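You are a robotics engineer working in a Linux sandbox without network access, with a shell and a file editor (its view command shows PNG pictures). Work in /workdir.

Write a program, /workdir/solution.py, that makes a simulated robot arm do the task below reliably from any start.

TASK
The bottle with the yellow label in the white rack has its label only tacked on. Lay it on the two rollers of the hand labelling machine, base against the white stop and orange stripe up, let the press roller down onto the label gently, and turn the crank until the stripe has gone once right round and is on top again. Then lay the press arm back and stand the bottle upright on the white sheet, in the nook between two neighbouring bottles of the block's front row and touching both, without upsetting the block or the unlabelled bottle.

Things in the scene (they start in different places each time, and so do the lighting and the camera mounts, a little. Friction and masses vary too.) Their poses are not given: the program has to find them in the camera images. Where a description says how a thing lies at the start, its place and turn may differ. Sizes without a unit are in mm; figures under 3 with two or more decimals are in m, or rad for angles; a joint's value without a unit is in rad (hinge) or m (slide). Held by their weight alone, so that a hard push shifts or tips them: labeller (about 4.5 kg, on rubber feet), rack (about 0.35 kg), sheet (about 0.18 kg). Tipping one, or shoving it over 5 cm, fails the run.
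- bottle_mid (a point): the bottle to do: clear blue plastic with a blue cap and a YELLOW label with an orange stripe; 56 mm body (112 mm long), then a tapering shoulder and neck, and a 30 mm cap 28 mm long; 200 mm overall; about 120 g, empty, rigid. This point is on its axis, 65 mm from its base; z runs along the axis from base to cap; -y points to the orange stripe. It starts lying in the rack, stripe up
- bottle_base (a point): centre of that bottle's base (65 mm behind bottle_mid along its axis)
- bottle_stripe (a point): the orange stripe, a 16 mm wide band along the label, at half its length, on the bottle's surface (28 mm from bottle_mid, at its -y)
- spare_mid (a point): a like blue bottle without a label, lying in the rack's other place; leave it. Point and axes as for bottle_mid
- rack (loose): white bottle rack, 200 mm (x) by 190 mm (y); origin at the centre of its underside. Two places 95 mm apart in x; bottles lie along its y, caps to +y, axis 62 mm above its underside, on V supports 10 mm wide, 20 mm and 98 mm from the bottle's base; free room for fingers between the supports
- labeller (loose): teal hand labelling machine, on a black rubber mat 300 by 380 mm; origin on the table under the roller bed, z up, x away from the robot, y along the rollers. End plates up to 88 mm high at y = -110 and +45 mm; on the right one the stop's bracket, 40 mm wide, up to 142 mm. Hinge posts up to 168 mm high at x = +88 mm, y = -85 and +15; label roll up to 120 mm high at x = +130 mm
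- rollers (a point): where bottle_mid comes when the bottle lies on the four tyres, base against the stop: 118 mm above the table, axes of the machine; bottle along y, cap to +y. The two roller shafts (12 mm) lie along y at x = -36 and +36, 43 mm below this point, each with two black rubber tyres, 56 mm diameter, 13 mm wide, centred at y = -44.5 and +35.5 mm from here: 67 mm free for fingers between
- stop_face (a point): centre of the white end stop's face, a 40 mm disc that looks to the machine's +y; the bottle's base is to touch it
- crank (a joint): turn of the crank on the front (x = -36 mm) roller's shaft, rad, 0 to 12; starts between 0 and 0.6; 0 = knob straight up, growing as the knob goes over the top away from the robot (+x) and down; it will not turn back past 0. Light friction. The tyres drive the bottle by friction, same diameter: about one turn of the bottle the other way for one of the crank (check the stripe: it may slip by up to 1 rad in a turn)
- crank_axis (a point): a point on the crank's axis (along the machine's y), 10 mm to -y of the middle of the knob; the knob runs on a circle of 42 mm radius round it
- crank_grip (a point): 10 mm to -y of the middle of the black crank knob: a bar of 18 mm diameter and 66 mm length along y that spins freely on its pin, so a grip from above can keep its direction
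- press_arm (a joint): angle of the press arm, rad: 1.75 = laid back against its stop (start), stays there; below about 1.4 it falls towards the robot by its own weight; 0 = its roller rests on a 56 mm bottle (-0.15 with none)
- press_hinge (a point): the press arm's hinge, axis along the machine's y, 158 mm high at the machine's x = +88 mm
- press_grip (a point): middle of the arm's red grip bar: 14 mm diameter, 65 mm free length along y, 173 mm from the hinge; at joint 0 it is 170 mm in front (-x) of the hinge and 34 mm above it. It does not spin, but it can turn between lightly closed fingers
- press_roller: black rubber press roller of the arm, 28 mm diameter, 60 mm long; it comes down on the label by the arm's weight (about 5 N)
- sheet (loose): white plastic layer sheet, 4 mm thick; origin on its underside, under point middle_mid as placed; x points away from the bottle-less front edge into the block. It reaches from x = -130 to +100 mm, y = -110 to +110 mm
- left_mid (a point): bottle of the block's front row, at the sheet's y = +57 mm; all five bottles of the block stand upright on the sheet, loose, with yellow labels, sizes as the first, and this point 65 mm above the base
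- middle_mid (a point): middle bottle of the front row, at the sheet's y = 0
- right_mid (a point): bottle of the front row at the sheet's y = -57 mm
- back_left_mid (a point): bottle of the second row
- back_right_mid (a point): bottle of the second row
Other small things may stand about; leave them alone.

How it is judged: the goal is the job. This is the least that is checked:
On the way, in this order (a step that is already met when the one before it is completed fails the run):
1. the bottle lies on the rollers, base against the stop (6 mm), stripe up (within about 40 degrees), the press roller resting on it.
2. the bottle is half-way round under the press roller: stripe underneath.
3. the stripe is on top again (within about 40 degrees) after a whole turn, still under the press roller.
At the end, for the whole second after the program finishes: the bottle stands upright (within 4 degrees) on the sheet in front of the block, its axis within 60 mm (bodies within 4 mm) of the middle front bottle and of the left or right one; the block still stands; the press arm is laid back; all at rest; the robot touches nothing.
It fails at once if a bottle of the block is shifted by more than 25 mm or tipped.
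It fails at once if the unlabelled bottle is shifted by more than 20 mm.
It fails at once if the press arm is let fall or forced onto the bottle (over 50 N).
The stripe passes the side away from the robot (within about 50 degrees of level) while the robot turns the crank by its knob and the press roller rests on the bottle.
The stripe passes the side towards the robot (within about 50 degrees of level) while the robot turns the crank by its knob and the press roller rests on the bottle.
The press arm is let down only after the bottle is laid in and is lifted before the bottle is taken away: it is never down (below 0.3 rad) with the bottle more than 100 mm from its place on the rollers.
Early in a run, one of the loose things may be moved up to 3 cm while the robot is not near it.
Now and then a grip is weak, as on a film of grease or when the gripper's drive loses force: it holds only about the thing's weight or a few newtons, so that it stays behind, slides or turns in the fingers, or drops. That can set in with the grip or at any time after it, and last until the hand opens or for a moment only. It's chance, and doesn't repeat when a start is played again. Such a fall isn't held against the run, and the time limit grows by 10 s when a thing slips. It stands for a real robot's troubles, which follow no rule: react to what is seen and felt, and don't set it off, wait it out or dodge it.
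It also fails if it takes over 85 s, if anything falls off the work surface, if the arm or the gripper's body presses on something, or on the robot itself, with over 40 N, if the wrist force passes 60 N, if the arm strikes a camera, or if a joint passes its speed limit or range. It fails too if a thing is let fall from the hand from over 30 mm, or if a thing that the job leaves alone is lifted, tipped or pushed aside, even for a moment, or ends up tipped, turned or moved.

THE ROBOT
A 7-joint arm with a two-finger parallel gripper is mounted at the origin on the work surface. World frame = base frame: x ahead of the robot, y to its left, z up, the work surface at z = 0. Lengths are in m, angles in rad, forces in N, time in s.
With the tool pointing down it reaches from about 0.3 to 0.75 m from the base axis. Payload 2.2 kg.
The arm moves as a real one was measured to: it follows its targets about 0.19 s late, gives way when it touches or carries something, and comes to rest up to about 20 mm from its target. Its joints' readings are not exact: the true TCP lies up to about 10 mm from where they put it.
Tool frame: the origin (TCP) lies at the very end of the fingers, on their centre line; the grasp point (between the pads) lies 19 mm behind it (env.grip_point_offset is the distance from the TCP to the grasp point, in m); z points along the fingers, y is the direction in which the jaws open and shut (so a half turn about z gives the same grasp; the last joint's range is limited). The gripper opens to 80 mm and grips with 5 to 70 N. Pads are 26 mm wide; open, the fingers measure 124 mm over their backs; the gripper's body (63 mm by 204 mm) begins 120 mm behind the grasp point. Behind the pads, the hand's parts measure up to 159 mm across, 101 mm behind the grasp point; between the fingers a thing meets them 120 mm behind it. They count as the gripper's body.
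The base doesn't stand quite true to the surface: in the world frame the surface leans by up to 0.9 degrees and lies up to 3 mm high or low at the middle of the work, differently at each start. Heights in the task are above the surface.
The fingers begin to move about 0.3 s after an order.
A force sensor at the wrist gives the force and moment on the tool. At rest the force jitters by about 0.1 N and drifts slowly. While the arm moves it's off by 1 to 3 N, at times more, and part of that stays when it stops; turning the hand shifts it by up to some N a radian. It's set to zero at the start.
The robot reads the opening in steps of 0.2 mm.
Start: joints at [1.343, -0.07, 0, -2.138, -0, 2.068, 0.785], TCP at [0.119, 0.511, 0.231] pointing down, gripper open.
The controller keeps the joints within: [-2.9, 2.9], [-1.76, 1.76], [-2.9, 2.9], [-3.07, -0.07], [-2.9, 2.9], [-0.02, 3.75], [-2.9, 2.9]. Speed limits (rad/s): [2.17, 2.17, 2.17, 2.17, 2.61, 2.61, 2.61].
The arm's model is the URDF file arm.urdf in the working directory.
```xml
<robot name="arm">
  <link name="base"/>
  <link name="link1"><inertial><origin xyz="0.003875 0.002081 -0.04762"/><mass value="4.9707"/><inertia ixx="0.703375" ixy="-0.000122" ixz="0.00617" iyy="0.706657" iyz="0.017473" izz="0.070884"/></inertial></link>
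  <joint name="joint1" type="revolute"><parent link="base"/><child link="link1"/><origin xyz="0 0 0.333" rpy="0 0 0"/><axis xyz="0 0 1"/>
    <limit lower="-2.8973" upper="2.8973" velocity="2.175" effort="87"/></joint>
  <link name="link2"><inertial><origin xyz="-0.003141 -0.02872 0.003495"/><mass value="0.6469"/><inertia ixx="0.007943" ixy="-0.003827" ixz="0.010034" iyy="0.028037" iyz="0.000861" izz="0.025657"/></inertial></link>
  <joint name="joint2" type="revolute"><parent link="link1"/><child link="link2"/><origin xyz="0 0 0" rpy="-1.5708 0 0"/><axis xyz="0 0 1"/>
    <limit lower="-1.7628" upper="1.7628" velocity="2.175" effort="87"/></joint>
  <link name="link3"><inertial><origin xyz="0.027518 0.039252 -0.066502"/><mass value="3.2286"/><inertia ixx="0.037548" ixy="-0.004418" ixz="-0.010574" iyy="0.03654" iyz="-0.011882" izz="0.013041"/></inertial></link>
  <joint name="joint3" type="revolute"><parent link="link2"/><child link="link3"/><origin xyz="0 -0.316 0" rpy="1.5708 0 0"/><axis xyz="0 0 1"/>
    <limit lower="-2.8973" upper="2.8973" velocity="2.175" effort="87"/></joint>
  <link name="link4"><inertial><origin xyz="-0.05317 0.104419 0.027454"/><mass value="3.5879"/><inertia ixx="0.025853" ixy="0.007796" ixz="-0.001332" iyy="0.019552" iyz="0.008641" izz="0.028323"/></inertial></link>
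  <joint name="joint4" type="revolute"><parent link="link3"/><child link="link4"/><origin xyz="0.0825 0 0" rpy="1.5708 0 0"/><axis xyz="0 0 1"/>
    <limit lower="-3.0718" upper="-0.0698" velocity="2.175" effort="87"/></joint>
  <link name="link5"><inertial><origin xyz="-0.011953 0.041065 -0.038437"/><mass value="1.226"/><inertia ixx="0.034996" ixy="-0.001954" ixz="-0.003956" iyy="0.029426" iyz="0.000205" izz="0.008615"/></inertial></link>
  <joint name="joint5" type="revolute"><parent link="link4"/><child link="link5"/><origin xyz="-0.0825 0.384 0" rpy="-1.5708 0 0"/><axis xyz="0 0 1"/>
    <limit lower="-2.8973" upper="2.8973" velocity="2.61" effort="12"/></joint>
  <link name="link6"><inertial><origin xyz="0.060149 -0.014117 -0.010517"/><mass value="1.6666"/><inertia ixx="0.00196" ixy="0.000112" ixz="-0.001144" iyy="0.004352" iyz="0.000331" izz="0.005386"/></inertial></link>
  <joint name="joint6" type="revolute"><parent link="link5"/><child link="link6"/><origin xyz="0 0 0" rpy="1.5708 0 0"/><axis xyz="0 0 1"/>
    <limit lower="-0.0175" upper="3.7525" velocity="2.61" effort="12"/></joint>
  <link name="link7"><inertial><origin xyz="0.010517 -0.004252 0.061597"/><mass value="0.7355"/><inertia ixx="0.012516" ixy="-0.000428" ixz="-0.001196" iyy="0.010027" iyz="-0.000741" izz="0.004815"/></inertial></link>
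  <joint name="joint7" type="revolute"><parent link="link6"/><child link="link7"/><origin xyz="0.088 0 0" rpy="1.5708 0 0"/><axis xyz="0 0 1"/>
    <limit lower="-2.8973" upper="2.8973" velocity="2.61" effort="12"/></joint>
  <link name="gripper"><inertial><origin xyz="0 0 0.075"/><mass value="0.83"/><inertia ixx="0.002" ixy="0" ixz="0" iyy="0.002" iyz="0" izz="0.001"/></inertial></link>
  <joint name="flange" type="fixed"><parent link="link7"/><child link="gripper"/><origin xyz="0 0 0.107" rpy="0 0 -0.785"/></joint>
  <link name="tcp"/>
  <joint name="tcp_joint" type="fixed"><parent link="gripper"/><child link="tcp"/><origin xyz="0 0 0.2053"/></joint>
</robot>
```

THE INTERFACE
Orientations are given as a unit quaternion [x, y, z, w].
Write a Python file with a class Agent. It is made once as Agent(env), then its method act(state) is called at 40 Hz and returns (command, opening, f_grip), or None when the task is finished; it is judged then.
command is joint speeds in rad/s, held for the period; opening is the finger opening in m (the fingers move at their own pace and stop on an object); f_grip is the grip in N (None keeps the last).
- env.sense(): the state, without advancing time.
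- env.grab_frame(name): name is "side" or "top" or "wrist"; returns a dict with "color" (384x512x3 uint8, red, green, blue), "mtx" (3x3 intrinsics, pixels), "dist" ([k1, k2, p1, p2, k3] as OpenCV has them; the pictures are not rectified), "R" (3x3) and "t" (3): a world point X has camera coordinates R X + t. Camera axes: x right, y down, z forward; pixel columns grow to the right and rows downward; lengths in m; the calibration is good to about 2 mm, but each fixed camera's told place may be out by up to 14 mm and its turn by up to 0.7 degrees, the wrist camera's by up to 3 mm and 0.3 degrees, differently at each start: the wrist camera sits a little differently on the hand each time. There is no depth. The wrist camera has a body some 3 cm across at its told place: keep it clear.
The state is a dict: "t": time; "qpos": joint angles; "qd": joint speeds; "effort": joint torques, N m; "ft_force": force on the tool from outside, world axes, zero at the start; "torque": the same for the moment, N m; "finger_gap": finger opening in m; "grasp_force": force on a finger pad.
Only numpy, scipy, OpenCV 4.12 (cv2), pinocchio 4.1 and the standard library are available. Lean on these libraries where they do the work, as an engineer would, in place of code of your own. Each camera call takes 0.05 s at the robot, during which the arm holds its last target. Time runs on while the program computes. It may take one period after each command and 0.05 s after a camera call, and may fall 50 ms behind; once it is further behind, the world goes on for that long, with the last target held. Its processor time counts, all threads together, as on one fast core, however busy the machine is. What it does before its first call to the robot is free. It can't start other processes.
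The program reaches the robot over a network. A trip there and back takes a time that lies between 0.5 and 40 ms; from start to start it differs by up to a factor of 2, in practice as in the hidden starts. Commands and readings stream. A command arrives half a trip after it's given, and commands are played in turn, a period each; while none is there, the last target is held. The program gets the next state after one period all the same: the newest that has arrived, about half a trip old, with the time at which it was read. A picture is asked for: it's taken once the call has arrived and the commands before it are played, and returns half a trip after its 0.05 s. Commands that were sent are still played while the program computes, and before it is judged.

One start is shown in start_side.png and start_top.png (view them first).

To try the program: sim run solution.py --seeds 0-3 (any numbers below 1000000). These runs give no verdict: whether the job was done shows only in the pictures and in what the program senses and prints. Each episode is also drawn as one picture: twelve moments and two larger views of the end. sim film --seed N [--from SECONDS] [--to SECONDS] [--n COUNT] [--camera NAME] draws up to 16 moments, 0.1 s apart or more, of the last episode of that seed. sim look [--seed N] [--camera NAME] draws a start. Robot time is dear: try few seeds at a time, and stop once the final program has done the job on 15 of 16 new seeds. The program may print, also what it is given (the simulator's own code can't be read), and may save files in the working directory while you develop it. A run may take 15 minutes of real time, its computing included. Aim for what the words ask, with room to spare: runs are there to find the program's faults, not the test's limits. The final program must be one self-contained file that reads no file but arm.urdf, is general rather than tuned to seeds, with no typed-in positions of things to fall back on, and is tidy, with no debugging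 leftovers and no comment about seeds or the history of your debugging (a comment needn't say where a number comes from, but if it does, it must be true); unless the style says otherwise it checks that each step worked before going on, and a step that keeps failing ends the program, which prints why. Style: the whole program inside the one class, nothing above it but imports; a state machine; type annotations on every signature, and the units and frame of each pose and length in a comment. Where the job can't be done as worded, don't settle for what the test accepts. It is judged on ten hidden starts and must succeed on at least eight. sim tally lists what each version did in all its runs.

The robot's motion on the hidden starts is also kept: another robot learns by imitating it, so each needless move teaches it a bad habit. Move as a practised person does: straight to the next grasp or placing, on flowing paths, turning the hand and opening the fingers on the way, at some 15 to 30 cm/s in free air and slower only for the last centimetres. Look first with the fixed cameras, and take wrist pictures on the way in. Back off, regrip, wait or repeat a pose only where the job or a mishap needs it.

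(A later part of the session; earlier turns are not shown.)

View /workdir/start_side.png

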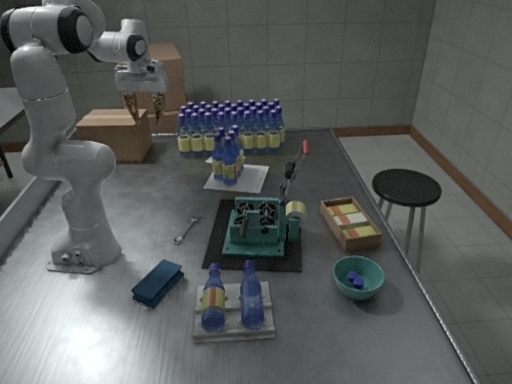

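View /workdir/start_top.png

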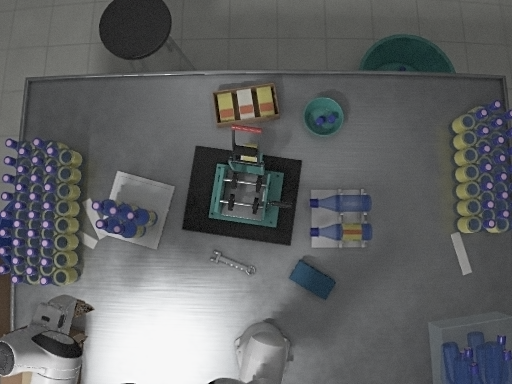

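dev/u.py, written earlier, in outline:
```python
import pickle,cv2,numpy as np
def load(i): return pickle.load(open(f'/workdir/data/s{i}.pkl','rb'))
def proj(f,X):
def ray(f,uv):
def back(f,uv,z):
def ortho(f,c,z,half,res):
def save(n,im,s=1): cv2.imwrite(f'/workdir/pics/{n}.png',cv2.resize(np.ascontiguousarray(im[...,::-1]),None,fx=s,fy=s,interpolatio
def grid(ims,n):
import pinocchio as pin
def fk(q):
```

```bash
cd /workdir; cat > solution.py <<'E'
import itertools
from collections import Counter, deque
from typing import Any, Callable, Generator, Iterator, NamedTuple, Sequence

import cv2
import numpy as np
import pinocchio as pin
from scipy.linalg import block_diag
from scipy.optimize import least_squares


class Agent:
    """Labels a bottle on the hand labelling machine and stands it in the block.

    Units: m, rad, N and s, unless a comment says mm or px. Frames:
      world    the robot's base.
      hand     the tool frame, moved to the grasp point: z along the fingers, y across the jaws.
      machine  the labeller's frame: on the table, z up, x away from the robot, y along the rollers.
      bottle   at bottle_mid: y along the axis to the cap, z to the stripe.
      block    on the table under the middle front bottle: z up, x into the block.
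    """

    Motion = Iterator[None]               # yields once per control period
    State = Generator[None, None, str]    # a motion that returns the name of the next state

    class Mishap(Exception):
        """A step went wrong. Arguments: what happened, and the state that deals with it."""

    class View(NamedTuple):
        """A picture with its camera."""
        image: np.ndarray     # red, green, blue
        camera: pin.SE3       # m, the camera in the frame that the things are given in
        mtx: np.ndarray       # px
        dist: np.ndarray
        hidden: np.ndarray    # non-zero where something else covers the view

    # The arm's impedance controller and joint friction, identified from its torque readings.
    PERIOD = 0.025                                                    # s
    DELAY = 0.10                                                      # s, command to torque
    JOINT_STIFFNESS = np.diag([40.0, 30, 50, 25, 35, 25, 10])         # N m/rad
    JOINT_DAMPING = np.diag([4.0, 6, 5, 5, 3, 2, 1])                  # N m s/rad
    TCP_STIFFNESS = np.diag([400.0, 400, 400, 15, 15, 15])            # N/m, N m/rad
    TCP_DAMPING = np.diag([37.0, 37, 37, 2, 2, 2])                    # N s/m, N m s/rad
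    FRICTION = np.array([0.55, 0.9, 0.75, 0.7, 0.8, 0.7, 0.3])        # N m
    SMOOTHING = np.hanning(20)[1:-1] / np.hanning(20).sum()           # weights of the last periods

    FAST, SLOW, CREEP = 0.29, 0.08, 0.025    # m/s: free air, last centimetres, into contact
    TURN_RATE = 1.1                          # rad/s, of the hand

    # The bottle: m, bottle frame.
    RADIUS, BASE_Y, CAP_Y, TOP_Y = 0.028, -0.065, 0.121, 0.135
    BODY_GRIP_Y = -0.004     # between the rack's supports, and between the tyres
    RACK_HEIGHT = 0.062      # m, of the bottle's axis above the table

    # The machine: m, machine frame.
    ROLLERS = np.array([0.0, -0.035, 0.118])
    HINGE = np.array([0.088, -0.035, 0.158])
    BAR_FROM_HINGE = np.array([-0.170, 0.0, 0.034])    # press arm at 0
    PRESS_BACK = 1.75                                  # rad
    CRANK_AXIS = np.array([-0.036, -0.172, 0.075])
    CRANK_RADIUS = 0.042

    # The block: m, block frame. Front row (left, middle, right), then the second row.
    BLOCK = np.array([[0, 0.057], [0, 0], [0, -0.057], [0.05, 0.0285], [0.05, -0.0285]])
    SHEET_TOP, CAP_TOP = 0.004, 0.204

    # The hand's slant, rad. Rolled towards the robot, its body clears the raised press roller.
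    # Leant off the machine at the crank, its camera sees the label. Leant over the cap, it
    # can stand the bottle up without coming level itself.
    ROLL, CRANK_LEAN, CAP_LEAN = np.radians([11.0, -35.0, 45.0])

    # Mixes of red, green and blue in which a part is brighter than what surrounds it.
    COLOURS = {"teal": (-1, 0.8, 0.2), "dark": (-0.33, -0.33, -0.33), "light": (0.8, 0, 0),
               "yellow": (0.5, 0.5, -1), "red": (1, -1, 0), "blue": (-0.5, -0.5, 1)}

    # Rows of the Kalman filter: errors of the joint readings, of the wrist camera's mount
    # (camera frame) and of the things' poses (m, then rad; the axes the pose is given in).
    ROWS = {"joints": slice(0, 7), "mount": slice(7, 13), "machine": slice(13, 19),
            "bottle": slice(19, 25), "block": slice(25, 31)}

    MAX_TRIES = 4

    def __init__(self, env: Any) -> None:
        cv2.setNumThreads(1)
        self.env = env
        self.model = pin.buildModelFromUrdf("arm.urdf")
        self.data = self.model.createData()
        self.tcp = self.model.getFrameId("tcp")
        self.tcp_to_hand = self.shift(z=-env.grip_point_offset)
        self.shapes = self.build_shapes()

        self.poses: dict[str, pin.SE3] = {}      # m, world; the bottle in the hand frame while held
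        self.held = False
        self.joint_error = np.zeros(7)           # rad, true angle minus reading
        self.mount_error = pin.SE3.Identity()    # m, true wrist camera in the told one's frame
        self.covariance = np.diag(np.r_[[0.01] * 7, [0.0012] * 3, [0.002] * 3, np.ones(18)] ** 2)

        self.opening, self.grip = 0.08, 20.0     # m, N
        self.grasped_width: float | None = None  # m, while the fingers ought to hold something
        self.trim = np.zeros(7)                  # N m, integral of the tracking error
        self.forces: deque[np.ndarray] = deque(maxlen=4)    # N, world
        self.job: Agent.Motion | None = None

    # ------------------------------------------------------------------ state machine

    def act(self, state: dict[str, Any]) -> tuple[np.ndarray, float, float] | None:
        self.state = state
        self.forces.append(state["ft_force"])
        if self.job is None:
            self.start_servo()
            self.job = self.run()
        try:
            next(self.job)
        except StopIteration:
            return None
        return self.servo(), self.opening, self.grip

    def run(self) -> Motion:
        """Runs the states. Each returns the next; a mishap names the one that deals with it."""
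        states = {state.__name__: state for state in (
            self.survey, self.pick, self.load, self.lower_press, self.crank, self.raise_press,
            self.fetch, self.stand)}
        mishaps: Counter[str] = Counter()
        name = "survey"
        while name != "done":
            print(f"{self.state['t']:5.1f} s  {name}")
            try:
                name = yield from states[name]()
            except self.Mishap as mishap:
                reason, remedy = mishap.args
                mishaps[name] += 1
                print(f"{self.state['t']:5.1f} s  {name}: {reason}")
                if mishaps[name] >= self.MAX_TRIES or remedy is None:
                    print(f"giving up, {name} keeps failing: {reason}")
                    return
                name = remedy
        print(f"{self.state['t']:5.1f} s  done")

    def survey(self) -> State:
        """Finds the machine, the block and the bottle with the top camera."""
        view = self.picture("top")
        found = {"machine": self.find_machine(view), "block": self.find_block(view),
                 "bottle": self.find_bottle(view, self.RACK_HEIGHT)}
        yield
        for name, pose in found.items():
            if pose is None:
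                raise self.Mishap(f"the {name} is not in the top picture", "survey")
            self.assume(name, pose, [0.025, 0.025, 0.005, 0.01, 0.01, 0.06])
        self.assume("bottle", found["bottle"], [0.025, 0.025, 0.006, 0.012, 0.2, 0.08])
        return "pick"

    def pick(self) -> State:
        """Takes the bottle from the rack by its body."""
        def grasp() -> pin.SE3:
            return self.level(self.poses["bottle"]) * self.slant([0, self.BODY_GRIP_Y, 0], self.ROLL)

        def route() -> list[pin.SE3]:
            above = grasp() * self.shift(z=-0.06)
            return [self.raised(start, 0.12) if start.translation[2] < 0.3 else start,
                    pin.SE3(above.rotation, swing), above * self.shift(z=-0.17), above]

        start = self.goal
        middle = (start.translation + grasp().translation) / 2
        swing = np.r_[middle[:2] * 0.55 / np.linalg.norm(middle[:2]), 0.33]    # m, world: round the base
        self.opening = 0.072
        seen = yield from self.move(route, self.FAST, look=["bottle"], at=[0.8, 0.9, 0.99])
        seen += yield from self.move(lambda: [grasp()], self.SLOW, look=["bottle"], at=[0.3])
        if not seen:
            raise self.Mishap("the wrist camera does not find the bottle", None)
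        yield from self.close(2 * self.RADIUS, 40.0, None)
        self.take_bottle()
        return "load"

    def load(self) -> State:
        """Lays the bottle on the rollers, base against the stop."""
        def laid(y: float, z: float) -> pin.SE3:
            """The hand, world frame, with the bottle this far (m, machine frame) from its place."""
            return self.poses["machine"] * self.shift(*self.ROLLERS + [0, y, z]) * self.poses["bottle"].inverse()

        def route() -> list[pin.SE3]:
            above = laid(0.012, 0.05)
            return [self.raised(start, 0.17), above * self.shift(z=-0.11), above]

        yield from self.move(lambda start=self.goal: [start * self.shift(z=-0.04)], 0.15)
        start = self.goal
        seen = yield from self.move(route, self.FAST, look=["bottle", "machine"], at=[0.55, 0.75, 0.98])
        seen += yield from self.move(lambda: [laid(0.008, 0.003)], self.SLOW, look=["bottle", "machine"], at=[0.5])
        if not seen["machine"]:
            raise self.Mishap("the wrist camera does not find the machine", None)
        yield from self.move(lambda: [laid(0.002, 0.002), laid(-0.002, 0.0)], self.CREEP)
        yield from self.release(0.074)
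        self.leave_bottle("machine", [0.002, 0.004, 0.001, 0.01, 0.1, 0.01])
        return "lower_press"

    def lower_press(self) -> State:
        """Lets the press roller down onto the label."""
        def route() -> list[pin.SE3]:
            above = self.at_bar(self.PRESS_BACK) * self.shift(z=-0.045)
            return [start * self.shift(z=-0.2), above * self.shift(z=-0.07), above]

        yield from self.move(lambda start=self.goal: [start * self.shift(z=-0.04)], 0.15)
        start = self.goal
        self.opening = 0.045
        yield from self.move(route, self.FAST, look=["bottle", "machine"], at=[0.1, 0.3, 0.95])
        yield from self.move(lambda: [self.at_bar(self.PRESS_BACK)], self.SLOW)
        yield from self.close(0.014, 12.0, None)
        yield from self.follow(lambda u: self.at_bar(self.PRESS_BACK + u * (0.2 - self.PRESS_BACK)), 0.16)
        yield from self.follow(lambda u: self.at_bar(0.2 - u * 0.15), 0.05)
        yield from self.follow(lambda u: self.at_bar(0.05 - u * 0.1), self.CREEP)
        yield from self.release(0.045)
        return "crank"

    def crank(self) -> State:
        """Turns the crank until the stripe has gone round and is on top again."""
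        def route() -> list[pin.SE3]:
            above = self.at_knob(angle) * self.shift(z=-0.045)
            return [start * self.shift(z=-0.04), self.raised(above * self.shift(z=-0.05), 0.06), above]

        angle = 0.35
        yield from self.move(lambda start=self.goal: [start * self.shift(z=-0.035)], 0.15)
        start = self.goal
        self.opening = 0.06
        yield from self.move(route, self.FAST, look=["machine"], at=[0.5, 0.95])
        yield from self.move(lambda: [self.at_knob(angle)], self.SLOW, look=["bottle"], at=[0.5])
        yield from self.close(0.018, 25.0, None)
        yield from self.follow(lambda u: self.at_knob(angle + u * 6.6), 0.07, look=["bottle"], at=[0.15, 0.2, 0.25, 0.8, 0.85, 0.9, 0.95, 0.99])
        yield from self.release(0.045)
        self.picture("wrist")
        self.picture("top")
        return "raise_press"

    def raise_press(self) -> State:
        """Lays the press arm back."""
        def route() -> list[pin.SE3]:
            above = self.at_bar(0.0) * self.shift(z=-0.045)
            return [self.raised(start, 0.16), above * self.shift(z=-0.05), above]

        yield from self.move(lambda start=self.goal: [start * self.shift(z=-0.03)], 0.15)
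        start = self.goal
        yield from self.move(route, self.FAST, look=["machine"], at=[0.5, 0.95])
        yield from self.move(lambda: [self.at_bar(0.0)], self.SLOW)
        yield from self.close(0.014, 12.0, None)
        yield from self.follow(lambda u: self.at_bar(u * 1.62), 0.18)
        yield from self.follow(lambda u: self.at_bar(1.62 + u * 0.13), 0.06)
        yield from self.release(0.045)
        return "fetch"

    def fetch(self) -> State:
        """Takes the bottle from the rollers by its cap."""
        def grasp() -> pin.SE3:
            return self.level(self.poses["bottle"]) * self.slant([0, self.CAP_Y, 0], 0.0, self.CAP_LEAN)

        def route() -> list[pin.SE3]:
            above = self.raised(grasp(), 0.05)
            return [pin.SE3(start.rotation, start.translation + [-0.04, 0.1, 0.02]), self.raised(above, 0.14), above]

        yield from self.move(lambda start=self.goal: [start * self.shift(z=-0.04)], 0.15)
        start = self.goal
        self.opening = 0.056
        self.assume("bottle", self.poses["machine"] * self.shift(*self.ROLLERS), [0.001, 0.005, 0.001, 0.005, 0.3, 0.005], "machine")
        yield from self.move(route, self.FAST, look=["machine", "bottle"], at=[0.6, 0.8, 0.98])
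        yield from self.move(lambda: [grasp()], self.SLOW, look=["bottle"], at=[0.5])
        yield from self.close(0.030, 65.0, None)
        self.take_bottle()
        return "stand"

    def stand(self) -> State:
        """Stands the bottle in the nook of the block's front row."""
        def stood(x: float, z: float) -> pin.SE3:
            """The bottle, world frame, upright and this far (m, block frame) from the nook."""
            return self.poses["block"] * self.shift(nook[0] + x, nook[1], self.SHEET_TOP - self.BASE_Y + z) * upright

        def route() -> list[pin.SE3]:
            return [self.raised(start, 0.08), self.raised(pin.SE3(stood(0, 0).rotation, start.translation + [0, 0.17, 0]), 0.1),
                    stood(-0.07, 0.11), stood(-0.035, 0.03)]

        block = self.poses["block"]
        self.assume("block", self.on_table(block), [0.025, 0.025, 0.0015, 0.002, 0.002, 0.06], "machine")
        nook = np.array([-0.0482, 0.0285])
        held = self.poses["bottle"]
        spin = np.arctan2(-held.rotation[2, 0], -held.rotation[2, 2])
        upright = self.turn("z", -np.pi / 2 - 0.5) * self.turn("x", np.pi / 2) * self.turn("y", -spin)
        yield from self.move(lambda start=self.goal: [self.raised(start, 0.05)], 0.15, look=["bottle"], at=[0.0, 0.95])
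        start = self.goal * self.poses["bottle"]
        yield from self.move(route, self.FAST, carry=True, look=["bottle", "block"], at=[0.3, 0.6, 0.8, 0.98])
        yield from self.move(lambda: [stood(-0.025, 0.004), stood(-0.01, 0.003)], 0.06, carry=True, look=["bottle", "block"], at=[0.4, 0.95])
        yield from self.move(lambda: [stood(0.002, 0.003), stood(0.002, -0.001)], self.CREEP, carry=True)
        yield from self.release(0.046)
        self.picture("wrist")
        self.leave_bottle("block", [0.003, 0.003, 0.001, 0.003, 0.003, 0.1])
        yield from self.move(lambda start=self.goal: [start * self.shift(z=-0.07)], 0.15)
        yield from self.wait(0.5)
        self.look(["bottle", "block"])
        print("final", (self.poses["block"].inverse() * self.poses["bottle"]).translation)
        return "done"

    # ------------------------------------------------------------------ poses

    @staticmethod
    def shift(x: float = 0.0, y: float = 0.0, z: float = 0.0) -> pin.SE3:
        return pin.SE3(np.eye(3), np.array([x, y, z], float))

    @staticmethod
    def turn(axis: str, angle: float) -> pin.SE3:
        return pin.SE3(pin.utils.rotate(axis, float(angle)), np.zeros(3))

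    @staticmethod
    def nudged(pose: pin.SE3, step: np.ndarray) -> pin.SE3:
        """The pose shifted (m) and turned about its own origin (rad), along its parent's axes."""
        return pin.SE3(pin.exp3(step[3:]) @ pose.rotation, pose.translation + step[:3])

    def raised(self, pose: pin.SE3, height: float) -> pin.SE3:
        return self.shift(z=height) * pose

    def slant(self, point: Sequence[float], roll: float, lean: float = 0.0) -> pin.SE3:
        """The hand gripping a bar along y at the point (m) from above, its camera on the +y side.
        Its wrist is rolled towards -x and leant towards +y (rad)."""
        down = pin.SE3(np.array([[0.0, 1, 0], [1, 0, 0], [0, 0, -1]]), np.zeros(3))
        return self.shift(*point) * self.turn("y", -roll) * self.turn("x", -lean) * down

    def level(self, bottle: pin.SE3) -> pin.SE3:
        """A lying bottle's pose (world), rolled about its axis until z is uppermost."""
        return bottle * self.turn("y", np.arctan2(bottle.rotation[2, 0], bottle.rotation[2, 2]))

    def on_table(self, pose: pin.SE3) -> pin.SE3:
        """The pose (world) set flat on the surface that the machine stands on."""
        local = self.poses["machine"].inverse() * pose
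        yaw = np.arctan2(local.rotation[1, 0], local.rotation[0, 0])
        return self.poses["machine"] * self.shift(*local.translation[:2]) * self.turn("z", yaw)

    def bar_point(self, angle: float) -> np.ndarray:
        """Middle of the press arm's grip bar: m, machine frame."""
        return self.HINGE + pin.utils.rotate("y", float(angle)) @ self.BAR_FROM_HINGE

    def knob_point(self, angle: float) -> np.ndarray:
        """Where the crank's knob is gripped: m, machine frame."""
        return self.CRANK_AXIS + self.CRANK_RADIUS * np.array([np.sin(angle), 0.0, np.cos(angle)])

    def at_bar(self, angle: float) -> pin.SE3:
        """The hand (world) on the bar; deep, for the bar rolls outwards as it turns between the pads."""
        return self.poses["machine"] * self.slant(self.bar_point(angle), self.ROLL) * self.shift(z=0.005)

    def at_knob(self, angle: float) -> pin.SE3:
        """The hand (world) on the knob; shallow, so that the fingertips clear the base plate."""
        return self.poses["machine"] * self.slant(self.knob_point(angle), 0.0, self.CRANK_LEAN) * self.shift(z=-0.002)

    def hand(self, reading: np.ndarray | None = None) -> pin.SE3:
        """The hand (m, world) at a joint reading, by default the present one."""
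        return self.forward((self.state["qpos"] if reading is None else reading) + self.joint_error)

    def forward(self, joints: np.ndarray) -> pin.SE3:
        pin.forwardKinematics(self.model, self.data, joints)
        return pin.updateFramePlacement(self.model, self.data, self.tcp) * self.tcp_to_hand

    def jacobian(self, joints: np.ndarray) -> np.ndarray:
        """Of the TCP, world axes."""
        return pin.computeFrameJacobian(self.model, self.data, joints, self.tcp, pin.LOCAL_WORLD_ALIGNED)

    @staticmethod
    def lever(arm: np.ndarray) -> np.ndarray:
        """Maps a small rigid motion at one point to the motion at a point that lies `arm` (m) from it."""
        matrix = np.eye(6)
        matrix[:3, 3:] = -pin.skew(arm)
        return matrix

    # ------------------------------------------------------------------ motion

    def start_servo(self) -> None:
        joints = self.state["qpos"].copy()
        self.goal = self.hand()                                      # m, world: where the hand is led
        self.target = joints.copy()                                  # rad, the controller's own target
        self.solutions = deque([joints] * len(self.SMOOTHING), maxlen=len(self.SMOOTHING))
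        self.references = deque([(self.state["t"], joints)] * 10, maxlen=10)    # s, rad: smoothed
        self.push = np.zeros(7)                                      # N m, against friction

    def solve(self, pose: pin.SE3, reading: np.ndarray, steps: int = 2) -> np.ndarray:
        """Joint readings (rad) that put the hand at the pose (world), with the elbow drawn upright."""
        joints = reading + self.joint_error
        low, high = self.model.lowerPositionLimit + 0.08, self.model.upperPositionLimit - 0.08
        goal = pose * self.tcp_to_hand.inverse()
        for _ in range(steps):
            tcp = self.forward(joints) * self.tcp_to_hand.inverse()
            error = np.r_[goal.translation - tcp.translation, pin.log3(goal.rotation @ tcp.rotation.T)]
            jacobian = self.jacobian(joints)
            inverse = jacobian.T @ np.linalg.inv(jacobian @ jacobian.T + 2e-4 * np.eye(6))
            drift = -0.02 * joints * [0, 0, 1, 0, 0, 0, 0] * min(1.0, np.linalg.norm(error) / 0.002)
            step = inverse @ error + drift - inverse @ (jacobian @ drift)
            joints = np.clip(joints + step / max(1.0, np.abs(step).max() / 0.2), low, high)
        return joints - self.joint_error

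    def servo(self) -> np.ndarray:
        """Joint speeds (rad/s) that lead the soft arm along the smoothed goal. The controller's
        target is set off by the torques that damping, inertia and friction call for."""
        self.solutions.append(self.solve(self.goal, self.solutions[-1]))
        reference = self.SMOOTHING @ np.array(self.solutions)
        last, before = self.references[-1][1], self.references[-2][1]
        speed = (reference - last) / self.PERIOD
        acceleration = (reference - 2 * last + before) / self.PERIOD ** 2
        self.references.append((self.state["t"], reference))

        times, past = map(np.array, zip(*self.references))
        due = np.array([np.interp(self.state["t"] - self.DELAY, times, joint) for joint in past.T])
        error = due - self.state["qpos"]
        jacobian = self.jacobian(reference)
        stiffness = self.JOINT_STIFFNESS + jacobian.T @ self.TCP_STIFFNESS @ jacobian
        damping = self.JOINT_DAMPING + jacobian.T @ self.TCP_DAMPING @ jacobian
        inertia = pin.crba(self.model, self.data, reference)
        self.trim = np.clip(self.trim + 2.0 * self.PERIOD * stiffness @ error, -3 * self.FRICTION, 3 * self.FRICTION)
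        self.push += 0.5 * (0.85 * self.FRICTION * np.tanh((speed + 2.0 * error) / 0.015) - self.push)
        torque = damping @ speed + inertia @ acceleration + self.push + self.trim

        target = np.clip(reference + np.linalg.solve(stiffness, torque),
                         self.model.lowerPositionLimit + 0.01, self.model.upperPositionLimit - 0.01)
        limit = 0.85 * self.model.velocityLimit
        command = np.clip((target - self.target) / self.PERIOD, -limit, limit)
        self.target = self.target + command * self.PERIOD
        return command

    def tick(self) -> Motion:
        """Lets one period pass, and notices if the fingers lose what they hold."""
        yield
        if self.grasped_width is not None and self.state["finger_gap"] < self.grasped_width - 0.005:
            self.grasped_width = None
            raise self.Mishap("it slipped from the fingers", None)

    def wait(self, seconds: float) -> Motion:
        for _ in range(round(seconds / self.PERIOD)):
            yield from self.tick()

    def follow(self, path: Callable[[float], pin.SE3], speed: float, look: Sequence[str] = (),
               at: Sequence[float] = ()) -> Generator[None, None, Counter[str]]:
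        """Leads the hand along path(0..1) (world) at the speed (m/s), looking for the named things
        with the wrist camera at the given shares of the way. Returns how often each was seen."""
        seen: Counter[str] = Counter()
        due, share = list(at), 0.0
        while share < 1.0:
            if due and share >= due[0]:
                due.pop(0)
                seen.update(self.look(look))
            here, ahead = path(share), path(share + 0.001)
            seconds = max(np.linalg.norm(ahead.translation - here.translation) / speed,
                          np.linalg.norm(pin.log3(here.rotation.T @ ahead.rotation)) / self.TURN_RATE, 1e-4)
            share = min(1.0, share + 0.001 * self.PERIOD / seconds)
            self.goal = path(share)
            yield from self.tick()
        if due:
            seen.update(self.look(look))
        return seen

    def move(self, route: Callable[[], list[pin.SE3]], speed: float, carry: bool = False,
             **options: Any) -> Generator[None, None, Counter[str]]:
        """Follows the Bezier curve from the present goal over the route's poses (world). The route
        is read afresh each period, so it follows the pictures. With `carry` it is the held bottle's."""
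        def path(share: float) -> pin.SE3:
            poses = [start * self.poses["bottle"] if carry else start, *route()]
            while len(poses) > 1:
                poses = [self.nudged(a, share * np.r_[b.translation - a.translation, pin.log3(b.rotation @ a.rotation.T)])
                         for a, b in itertools.pairwise(poses)]
            return poses[0] * self.poses["bottle"].inverse() if carry else poses[0]

        start = self.goal
        return (yield from self.follow(path, speed, **options))

    def close(self, width: float, force: float, remedy: str) -> Motion:
        """Grips a thing of this width (m). The order is timed to take effect as the hand arrives."""
        yield from self.wait(0.25)
        self.opening, self.grip = 0.0, force
        gaps: deque[float] = deque(maxlen=4)
        for _ in range(round(1.6 / self.PERIOD)):
            yield from self.tick()
            gaps.append(self.state["finger_gap"])
            if gaps[-1] < width + 0.004 and gaps[0] - gaps[-1] < 0.0005:
                break
        if abs(gaps[-1] - width) > 0.004:
            raise self.Mishap(f"the fingers closed to {gaps[-1] * 1000:.0f} mm, not {width * 1000:.0f}", remedy)
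        self.grasped_width = width

    def release(self, opening: float) -> Motion:
        """Lets go (opening in m) as the hand comes to rest."""
        yield from self.wait(0.35)
        self.grasped_width, self.opening = None, opening
        free = self.state["finger_gap"] + 0.006
        for _ in range(round(1.0 / self.PERIOD)):
            if self.state["finger_gap"] > free:
                return
            yield from self.tick()

    def take_bottle(self) -> None:
        """From now on the bottle's pose is given in the hand frame, centred between the jaws."""
        pose = self.hand().inverse() * self.poses["bottle"]
        axis = pose.rotation[:, 1]
        centred = self.nudged(pose, np.r_[0, -pose.translation[1], 0, np.cross(axis, axis * [1, 0, 1])])
        self.held = True
        self.assume("bottle", centred, [0.003, 0.0007, 0.003, 0.02, 0.02, 0.02])

    def leave_bottle(self, support: str, spread: Sequence[float]) -> None:
        self.held = False
        self.assume("bottle", self.hand() * self.poses["bottle"], spread, support)

    # ------------------------------------------------------------------ where things are

    def assume(self, name: str, pose: pin.SE3, spread: Sequence[float], support: str | None = None) -> None:
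        """Restarts a thing's estimate at the pose, with these standard deviations (m, rad).
        A thing that rests on a support shares the support's error."""
        rows, mapping = self.ROWS[name], np.eye(len(self.covariance))
        mapping[rows] = 0.0
        if support is not None:
            mapping[rows, self.ROWS[support]] = self.lever(pose.translation - self.poses[support].translation)
        self.covariance = mapping @ self.covariance @ mapping.T
        self.covariance[rows, rows] += np.diag(np.square(spread))
        self.poses[name] = pose

    def look(self, names: Sequence[str]) -> list[str]:
        """Takes a wrist picture and updates the named things. Returns those that were seen."""
        self.view = self.picture("wrist")
        return [name for name in names if self.sight(name, self.view)]

    def wrist_view(self, view: View, in_hand: bool = False) -> View:
        """The wrist picture with its camera's calibrated pose, in the world or the hand frame."""
        reading = self.state["qpos"]
        told_hand = view.camera * self.hand_to_camera.inverse()
        hand = pin.SE3.Identity() if in_hand else self.hand() * self.forward(reading).inverse() * told_hand
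        return view._replace(camera=hand * self.hand_to_camera * self.mount_error)

    def sight(self, name: str, raw: View) -> bool:
        """Kalman update of a thing's pose, and with it of the joint and mount errors."""
        in_hand = name == "bottle" and self.held
        view, pose = self.wrist_view(raw, in_hand), self.poses[name]
        if name != "bottle" and self.held:
            view = self.covered(view, self.shapes["bottle"], self.hand() * self.poses["bottle"])

        # How each error shows in the pose at which the thing appears.
        effect = np.zeros((6, len(self.covariance)))
        effect[:, self.ROWS[name]] = np.eye(6)
        effect[:, self.ROWS["mount"]] = (-self.lever(pose.translation - view.camera.translation)
                                         @ block_diag(view.camera.rotation, view.camera.rotation))
        if not in_hand:
            tcp = self.hand() * self.tcp_to_hand.inverse()
            effect[:, self.ROWS["joints"]] = -self.lever(pose.translation - tcp.translation) @ self.jacobian(self.state["qpos"])
        prior = effect @ self.covariance @ effect.T + np.diag(np.repeat([0.0004, 0.0015], 3) ** 2)

        parts, guess = self.shapes[name], pose
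        spread = np.sqrt(prior[0, 0] + prior[1, 1])
        if spread > 0.006 and not in_hand:
            guess = self.search(parts, [pose], view, min(0.06, 3 * spread))[1]
        step, posterior, share, count = self.fit(parts, pose, guess, prior, view)
        self.report(name, view, pose, step, prior, posterior, share, count)
        if share < 0.4 or count < 30:
            return False

        gain = self.covariance @ effect.T @ np.linalg.inv(prior)
        correction = gain @ step
        self.covariance = self.covariance - gain @ (prior - posterior) @ gain.T
        self.joint_error = self.joint_error + correction[self.ROWS["joints"]]
        self.mount_error = self.mount_error * pin.exp6(correction[self.ROWS["mount"]])
        self.poses = {thing: self.nudged(old, correction[self.ROWS[thing]]) for thing, old in self.poses.items()}
        return True

    def report(self, *args: Any) -> None:
        pass

    def find_machine(self, view: View) -> pin.SE3 | None:
        """The machine (world): the teal patch that best fits its outline, facing the robot."""
        guesses = [self.shift(x, y) * self.turn("z", np.arctan2(y, x) + yaw)
                   for x, y, _ in self.patches(view, self.colour(view.image, "teal") > 18, 0.02, 300)
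                   for yaw in np.radians(np.arange(-30, 31, 5))]
        return self.best_fit("machine", guesses, view, 0.06)

    def find_bottle(self, view: View, height: float) -> pin.SE3 | None:
        """The labelled bottle (world), lying with its axis at this height (m): yellow between blue."""
        yellow = (self.colour(view.image, "yellow") > 25).astype(np.uint8)
        blue = cv2.dilate((self.colour(view.image, "blue") > 25).astype(np.uint8), np.ones((9, 9), np.uint8))
        guesses = [self.shift(x, y, height) * self.turn("z", yaw)
                   for x, y, _ in self.patches(view, yellow, height + 0.02, 120, blue)
                   for yaw in np.radians(np.arange(0, 360, 10))]
        return self.best_fit("bottle", guesses, view, 0.012)

    def find_block(self, view: View) -> pin.SE3 | None:
        """The block (world): five pink cap tops in its pattern, with no others beside them."""
        light = self.colour(view.image, "light")
        spots = cv2.GaussianBlur(light, (0, 0), 1.5) - cv2.GaussianBlur(light, (0, 0), 3.5) > 10
        blue = cv2.GaussianBlur(self.colour(view.image, "blue"), (0, 0), 3.0) > 18
        caps = self.patches(view, spots & blue, self.CAP_TOP, 6)[:, :2]
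        rated = []
        for middle, left in itertools.permutations(caps, 2):
            if abs(np.linalg.norm(left - middle) - 0.057) < 0.008:
                pose = self.shift(*middle) * self.turn("z", np.arctan2(middle[0] - left[0], left[1] - middle[1]))
                local = (caps - middle) @ pose.rotation[:2, :2]
                gaps = np.linalg.norm(local[:, None] - self.BLOCK, axis=2)
                strays = np.sum((gaps.min(axis=1) > 0.012) & (gaps.min(axis=1) < 0.065))
                rated.append((np.minimum(gaps.min(axis=0), 0.02).sum() + 0.004 * strays, pose))
        best = sorted(rated, key=lambda entry: entry[0])[:2]
        return self.best_fit("block", [pose for _, pose in best], view, 0.006)

    def best_fit(self, name: str, guesses: list[pin.SE3], view: View, radius: float) -> pin.SE3 | None:
        """The thing's pose (world) in a fixed camera's view, from guesses that may be `radius` (m) out."""
        if not guesses:
            return None
        pose = self.search(self.shapes[name], guesses, view, radius)[1]
        prior = np.diag(np.square([0.01, 0.01, 0.0005, 0.001, 0.001, 0.1]))
        step, posterior, share, count = self.fit(self.shapes[name], pose, pose, prior, view, (3, 2))
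        self.report(name, view, pose, step, prior, posterior, share, count)
        return self.nudged(pose, step) if share > 0.4 else None

    # ------------------------------------------------------------------ pictures

    def build_shapes(self) -> dict[str, list[tuple[str, np.ndarray]]]:
        """Each thing as convex parts: a colour and corner points, written in mm and returned in m,
        in the thing's own frame. Sizes that the task leaves out were measured in wrist pictures."""
        def box(xs: Sequence[float], ys: Sequence[float], zs: Sequence[float]) -> np.ndarray:
            return np.array(list(itertools.product(xs, ys, zs))) / 1000

        def rod(x: float, z: float, *rings: tuple[float, float]) -> np.ndarray:
            """Circles (y, radius) round an axis along y."""
            angles = np.linspace(0, 2 * np.pi, 24, endpoint=False)
            return np.vstack([np.c_[x + radius * np.cos(angles), np.full(24, y), z + radius * np.sin(angles)]
                              for y, radius in rings]) / 1000

        return {
            "machine": [
                ("dark", box((-150.5, 150), (-215.7, 165.7), (0, 3))),           # mat
                ("teal", box((-96, 94.5), (-157.2, 78), (3, 15.7))),             # base plate
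                ("teal", box((-74.3, 74.3), (-114, -106), (16, 88))),            # end plates
                ("teal", box((-74.3, 74.3), (41, 49), (16, 88))),
                ("teal", box((-20, 20), (-114, -106), (88, 142))),               # the stop's bracket
                ("light", rod(0, 118, (-105, 20), (-100, 20))),                  # stop
                *[("dark", rod(x, 75, (y - 6.5, 28), (y + 6.5, 28)))             # tyres
                  for x in (-36, 36) for y in (-79.5, 0.5)]],
            "bottle": [
                ("blue", rod(0, 0, (-65, 25.8), (-60, 27.8), (47, 27.8))),       # body
                ("blue", rod(0, 0, (108, 15.5), (135, 15))),                     # cap
                ("yellow", rod(0, 0, (-30.3, 27.8), (30.6, 27.8))),              # label
                ("red", box((-7.5, 7.5), (-30.3, 30.6), (28.1,))),               # stripe
                ("light", rod(0, 0, (135, 9.1)))],                               # pink top
            "block": [("light", rod(x, y, (204, 9.1))[:, [0, 2, 1]]) for x, y in self.BLOCK * 1000],
            # From the finger's inner face, with the hand frame's axes; a little oversize.
            "finger": [("", np.vstack([box((-14, 15), (-3, 4), (19,)), box((-17, 17), (-3, 44), (-85,))]))]}

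    def picture(self, camera: str) -> View:
        """A picture with its told camera pose (world). In the wrist's, the fingers are marked hidden."""
        frame = self.env.grab_frame(camera)
        pose = pin.SE3(np.array(frame["R"]), np.array(frame["t"])).inverse()
        view = self.View(frame["color"], pose, frame["mtx"], frame["dist"], np.zeros(frame["color"].shape[:2], np.uint8))
        if camera == "wrist":
            half = self.state["finger_gap"] / 2
            finger = self.shapes["finger"][0][1] + [0, half, 0]
            view = self.covered(view, [("", finger), ("", finger * [1, -1, 1])], pose * self.hand_to_camera.inverse())
        return view

    def covered(self, view: View, parts: list[tuple[str, np.ndarray]], pose: pin.SE3) -> View:
        """The view with whatever lies behind these parts marked hidden."""
        hidden = view.hidden.copy()
        for _, corners in parts:
            hull = cv2.convexHull(np.clip(self.project(view, pose, corners), -9999, 9999).astype(np.int32))
            cv2.fillConvexPoly(hidden, hull, 1)
            cv2.polylines(hidden, [hull], True, 1, 5)
        return view._replace(hidden=hidden)

    def colour(self, pixels: np.ndarray, name: str) -> np.ndarray:
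        return pixels.astype(np.float32) @ np.float32(self.COLOURS[name])

    @staticmethod
    def project(view: View, pose: pin.SE3, points: np.ndarray) -> np.ndarray:
        """Pixels of points (m) given in the frame of a thing at this pose. The lenses have k1 only."""
        local = view.camera.inverse() * pose
        points = points @ local.rotation.T + local.translation
        rays = points[:, :2] / np.maximum(points[:, 2:], 0.01)
        bend = 1 + view.dist[0] * np.minimum(np.sum(rays ** 2, axis=1, keepdims=True), 1.0)
        return rays * bend * view.mtx[0, 0] + view.mtx[:2, 2]

    @staticmethod
    def unproject(view: View, pixels: np.ndarray, height: float) -> np.ndarray:
        """The points (m, world) at this height that the pixels show."""
        rays = cv2.undistortPoints(np.reshape(pixels, (-1, 1, 2)).astype(float), view.mtx, view.dist)[:, 0]
        rays = np.c_[rays, np.ones(len(rays))] @ view.camera.rotation.T
        return view.camera.translation + rays * (height - view.camera.translation[2]) / rays[:, 2:]

    @staticmethod
    def visible(view: View, pixels: np.ndarray) -> np.ndarray:
        rows, columns = view.hidden.shape
        inside = np.all((pixels > 3) & (pixels < (columns - 4, rows - 4)), axis=1)
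        inside[inside] = view.hidden[pixels[inside, 1].astype(int), pixels[inside, 0].astype(int)] == 0
        return inside

    def patches(self, view: View, mask: np.ndarray, height: float, least: int,
                touching: np.ndarray | None = None) -> np.ndarray:
        """Centres (m, world, at this height) of the mask's patches of `least` px or more within reach."""
        _, labels, stats, centres = cv2.connectedComponentsWithStats(mask.astype(np.uint8))
        keep = stats[:, cv2.CC_STAT_AREA] >= least
        keep[0] = False
        if touching is not None:
            keep &= np.bincount(labels[touching > 0], minlength=len(keep)) >= 10
        points = self.unproject(view, centres, height)[keep]
        reach = np.linalg.norm(points[:, :2], axis=1)
        return points[(reach > 0.25) & (reach < 0.8) & (points[:, 0] > 0.1)]

    def outline(self, parts: list[tuple[str, np.ndarray]], pose: pin.SE3, view: View,
                spacing: float) -> tuple[np.ndarray, np.ndarray, np.ndarray]:
        """Samples every `spacing` px along the parts' silhouettes: the points (m, the thing's
        frame), the outward normals in the picture and the colour mixes."""
        points, normals, mixes = [], [], []
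        for colour, corners in parts:
            pixels = self.project(view, pose, corners)
            starts = cv2.convexHull(pixels.astype(np.float32), returnPoints=False)[:, 0]
            ends = np.roll(starts, -1)
            sides = pixels[ends] - pixels[starts]
            lengths = np.linalg.norm(sides, axis=1) + 1e-9
            reached = np.cumsum(lengths)
            along = np.linspace(0, reached[-1], int(np.clip(reached[-1] / spacing, 10, 800 / spacing)), endpoint=False)
            side = np.searchsorted(reached, along)
            left = ((reached[side] - along) / lengths[side])[:, None]
            points.append(corners[starts[side]] * left + corners[ends[side]] * (1 - left))
            normals.append(sides[side, ::-1] * [1, -1] / lengths[side, None])
            mixes.append(np.tile(np.float32(self.COLOURS[colour]), (len(side), 1)))
        return np.vstack(points), np.vstack(normals), np.vstack(mixes)

    def search(self, parts: list[tuple[str, np.ndarray]], guesses: list[pin.SE3], view: View,
               radius: float) -> tuple[float, pin.SE3]:
        """Slides each guess's outline over the picture by up to `radius` (m); returns the best match."""
        centre = np.vstack([corners for _, corners in parts]).mean(axis=0)    # m, the thing's frame
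        distance = np.linalg.norm(guesses[0].act(centre) - view.camera.translation)
        reach = radius * view.mtx[0, 0] / distance                            # px
        scale = int(np.clip(np.ceil(reach / 14), 1, 4))
        span = int(np.ceil(reach / scale))
        small = cv2.resize(view.image, None, fx=1 / scale, fy=1 / scale, interpolation=cv2.INTER_AREA)
        small = cv2.copyMakeBorder(small, *[2 * span + 3] * 4, cv2.BORDER_REPLICATE)
        palette = np.float32([self.COLOURS[colour] for colour in dict.fromkeys(colour for colour, _ in parts)])
        planes = np.moveaxis(small.astype(np.float32) @ palette.T, 2, 0).copy()
        windows = np.lib.stride_tricks.sliding_window_view(planes, (2 * span + 1,) * 2, axis=(1, 2))
        size = np.array(view.hidden.shape[::-1]) / scale

        best = (-np.inf, guesses[0])
        for guess in guesses:
            points, normals, mixes = self.outline(parts, guess, view, 6.0)
            pixels = (self.project(view, guess, points) + 0.5) / scale - 0.5
            near = np.all((pixels > -span) & (pixels < size + span - 1), axis=1)
            plane = np.abs(mixes[near, None] - palette).sum(axis=2).argmin(axis=1)
            inner, outer = (np.rint(pixels + side * normals).astype(int)[near] + span + 3 for side in (-1.2, 1.2))
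            contrast = windows[plane, inner[:, 1], inner[:, 0]] - windows[plane, outer[:, 1], outer[:, 0]]
            score = np.clip(contrast, -20, 45).sum(axis=0) / len(points)
            if score.max() > best[0]:
                slide = (np.array(np.unravel_index(score.argmax(), score.shape))[::-1] - span) * scale    # px
                origin = guess.act(centre)
                moved = self.unproject(view, self.project(view, guess, centre[None]) + slide, origin[2])[0]
                best = (score.max(), self.shift(*moved - origin) * guess)
        return best

    def edges(self, parts: list[tuple[str, np.ndarray]], pose: pin.SE3, view: View,
              reach: int) -> tuple[np.ndarray, np.ndarray, np.ndarray, int]:
        """The outline's points with a colour edge within `reach` px, their normals, the edges'
        pixels, and the number of points in view."""
        points, normals, mixes = self.outline(parts, pose, view, 4.0)
        pixels = self.project(view, pose, points)
        shown = self.visible(view, pixels)
        points, normals, mixes, pixels = points[shown], normals[shown], mixes[shown], pixels[shown]
        if not shown.any():
            return points, normals, pixels, 0
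        offsets = np.arange(-reach - 2, reach + 3)
        lines = (pixels[:, None] + offsets[:, None] * normals[:, None]).astype(np.float32)
        samples = cv2.remap(view.image, lines, None, cv2.INTER_LINEAR, borderMode=cv2.BORDER_REPLICATE)
        profiles = np.einsum("ijk,ik->ij", samples, mixes)
        drops = profiles[:, :-2] - profiles[:, 2:]
        peak = drops[:, 1:-1].argmax(axis=1) + 1
        before, top, after = (drops[np.arange(len(peak)), peak + side] for side in (-1, 0, 1))
        offset = offsets[peak + 1] + 0.5 * (before - after) / np.minimum(before - 2 * top + after, -1e-3)
        clear = top >= np.maximum(np.maximum(before, after), 10.0)
        return points[clear], normals[clear], (pixels + offset[:, None] * normals)[clear], len(points)

    def fit(self, parts: list[tuple[str, np.ndarray]], pose: pin.SE3, guess: pin.SE3, prior: np.ndarray,
            view: View, reaches: Sequence[int] = (9, 5, 3)) -> tuple[np.ndarray, np.ndarray, float, int]:
        """Fits the outline to the picture's edges, from the guess. Returns the step from `pose`
        (m, rad), its covariance, and the share and number of the outline's points that fit."""
        def misses(step: np.ndarray) -> np.ndarray:
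            return np.sum((self.project(view, self.nudged(pose, step), points) - found) * normals, axis=1)    # px

        def residuals(whitened: np.ndarray) -> np.ndarray:
            scaled = misses(root @ whitened) * 4 / reach
            return np.r_[0.6 * np.sign(scaled) * np.sqrt(np.log1p(scaled ** 2)), whitened]

        root = np.linalg.cholesky(prior)
        step = np.r_[guess.translation - pose.translation, pin.log3(guess.rotation @ pose.rotation.T)]
        for reach in reaches:
            points, normals, found, shown = self.edges(parts, self.nudged(pose, step), view, reach)
            if len(points) < 10:
                return step, prior, 0.0, 0
            result = least_squares(residuals, np.linalg.solve(root, step), method="lm", ftol=2e-3, max_nfev=50)
            step = root @ result.x
        count = int(np.sum(np.abs(misses(step)) < 1.0))
        return step, root @ np.linalg.inv(result.jac.T @ result.jac) @ root.T, count / shown, count
E
python3 - <<'E'
s=open('/workdir/solution.py').read()
s=s.replace('''        view = self.picture("top")
        found =''','''        told = self.env.grab_frame("wrist")
        self.hand_to_camera = self.forward(self.state["qpos"]).inverse() * pin.SE3(told["R"], told["t"]).inverse()
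        view = self.picture("top")
        found =''')
open('/workdir/solution.py','w').write(s)
E
cat > dev/t_survey.py <<'E'
import sys,os,time;os.chdir('/workdir');sys.path.insert(0,'/workdir')
from u import *
from solution import Agent
class Env:
    grip_point_offset=.0189
    def grab_frame(s,n): return s.d[n]
def overlay(a,view,name,pose,im,s,col=(255,0,0)):
    for c,V in a.shapes[name]:
        uv=(a.project(view,pose,V)+.5)*s-.5;cv2.polylines(im,[cv2.convexHull((np.clip(uv,-5000,5000)*16).astype(np.int32))],True,col,1,cv2.LINE_AA,4)
if __name__=='__main__':
  ims=[];L={}
  for i in range(int(sys.argv[1]),int(sys.argv[2])):
    e=Env();e.d=load(i);a=Agent(e);a.state=e.d['s'];v=a.picture('top');sh=[]
    a.report=lambda *x: sh.append(round(x[6],2))
    im=cv2.resize(v.image,None,fx=2,fy=2);o='%2d '%i;L[i]={}
    for n,f in (('machine',a.find_machine),('block',a.find_block),('bottle',lambda v:a.find_bottle(v,.062))):
        t=time.process_time();p=f(v);t=time.process_time()-t
        if p is None: o+=' NONE';continue
        L[i][n]=p.homogeneous
        overlay(a,v,n,p,im,2);o+=' | %.3f %6.3f %4.0f (%3.0fms)'%(*p.translation[:2],np.degrees(np.arctan2(p.rotation[1,0],p.rotation[0,0])),t*1e3)
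    M=np.linalg.inv(L[i]['machine']);B=(M@L[i]['block']@np.c_[Agent.BLOCK,np.zeros(5),np.ones(5)].T).T;k=B[:,1].argmin()
    print(o,sh,B[k,:2].round(3),(M@L[i]['bottle'])[:2,3].round(3));ims.append(im[140:560,120:900])
  pickle.dump(L,open('data/layouts%s.pkl'%sys.argv[1],'wb'))
  save('a',grid(ims[:12],3),.8)
E
OMP_NUM_THREADS=1 python3 dev/t_survey.py 0 24
```

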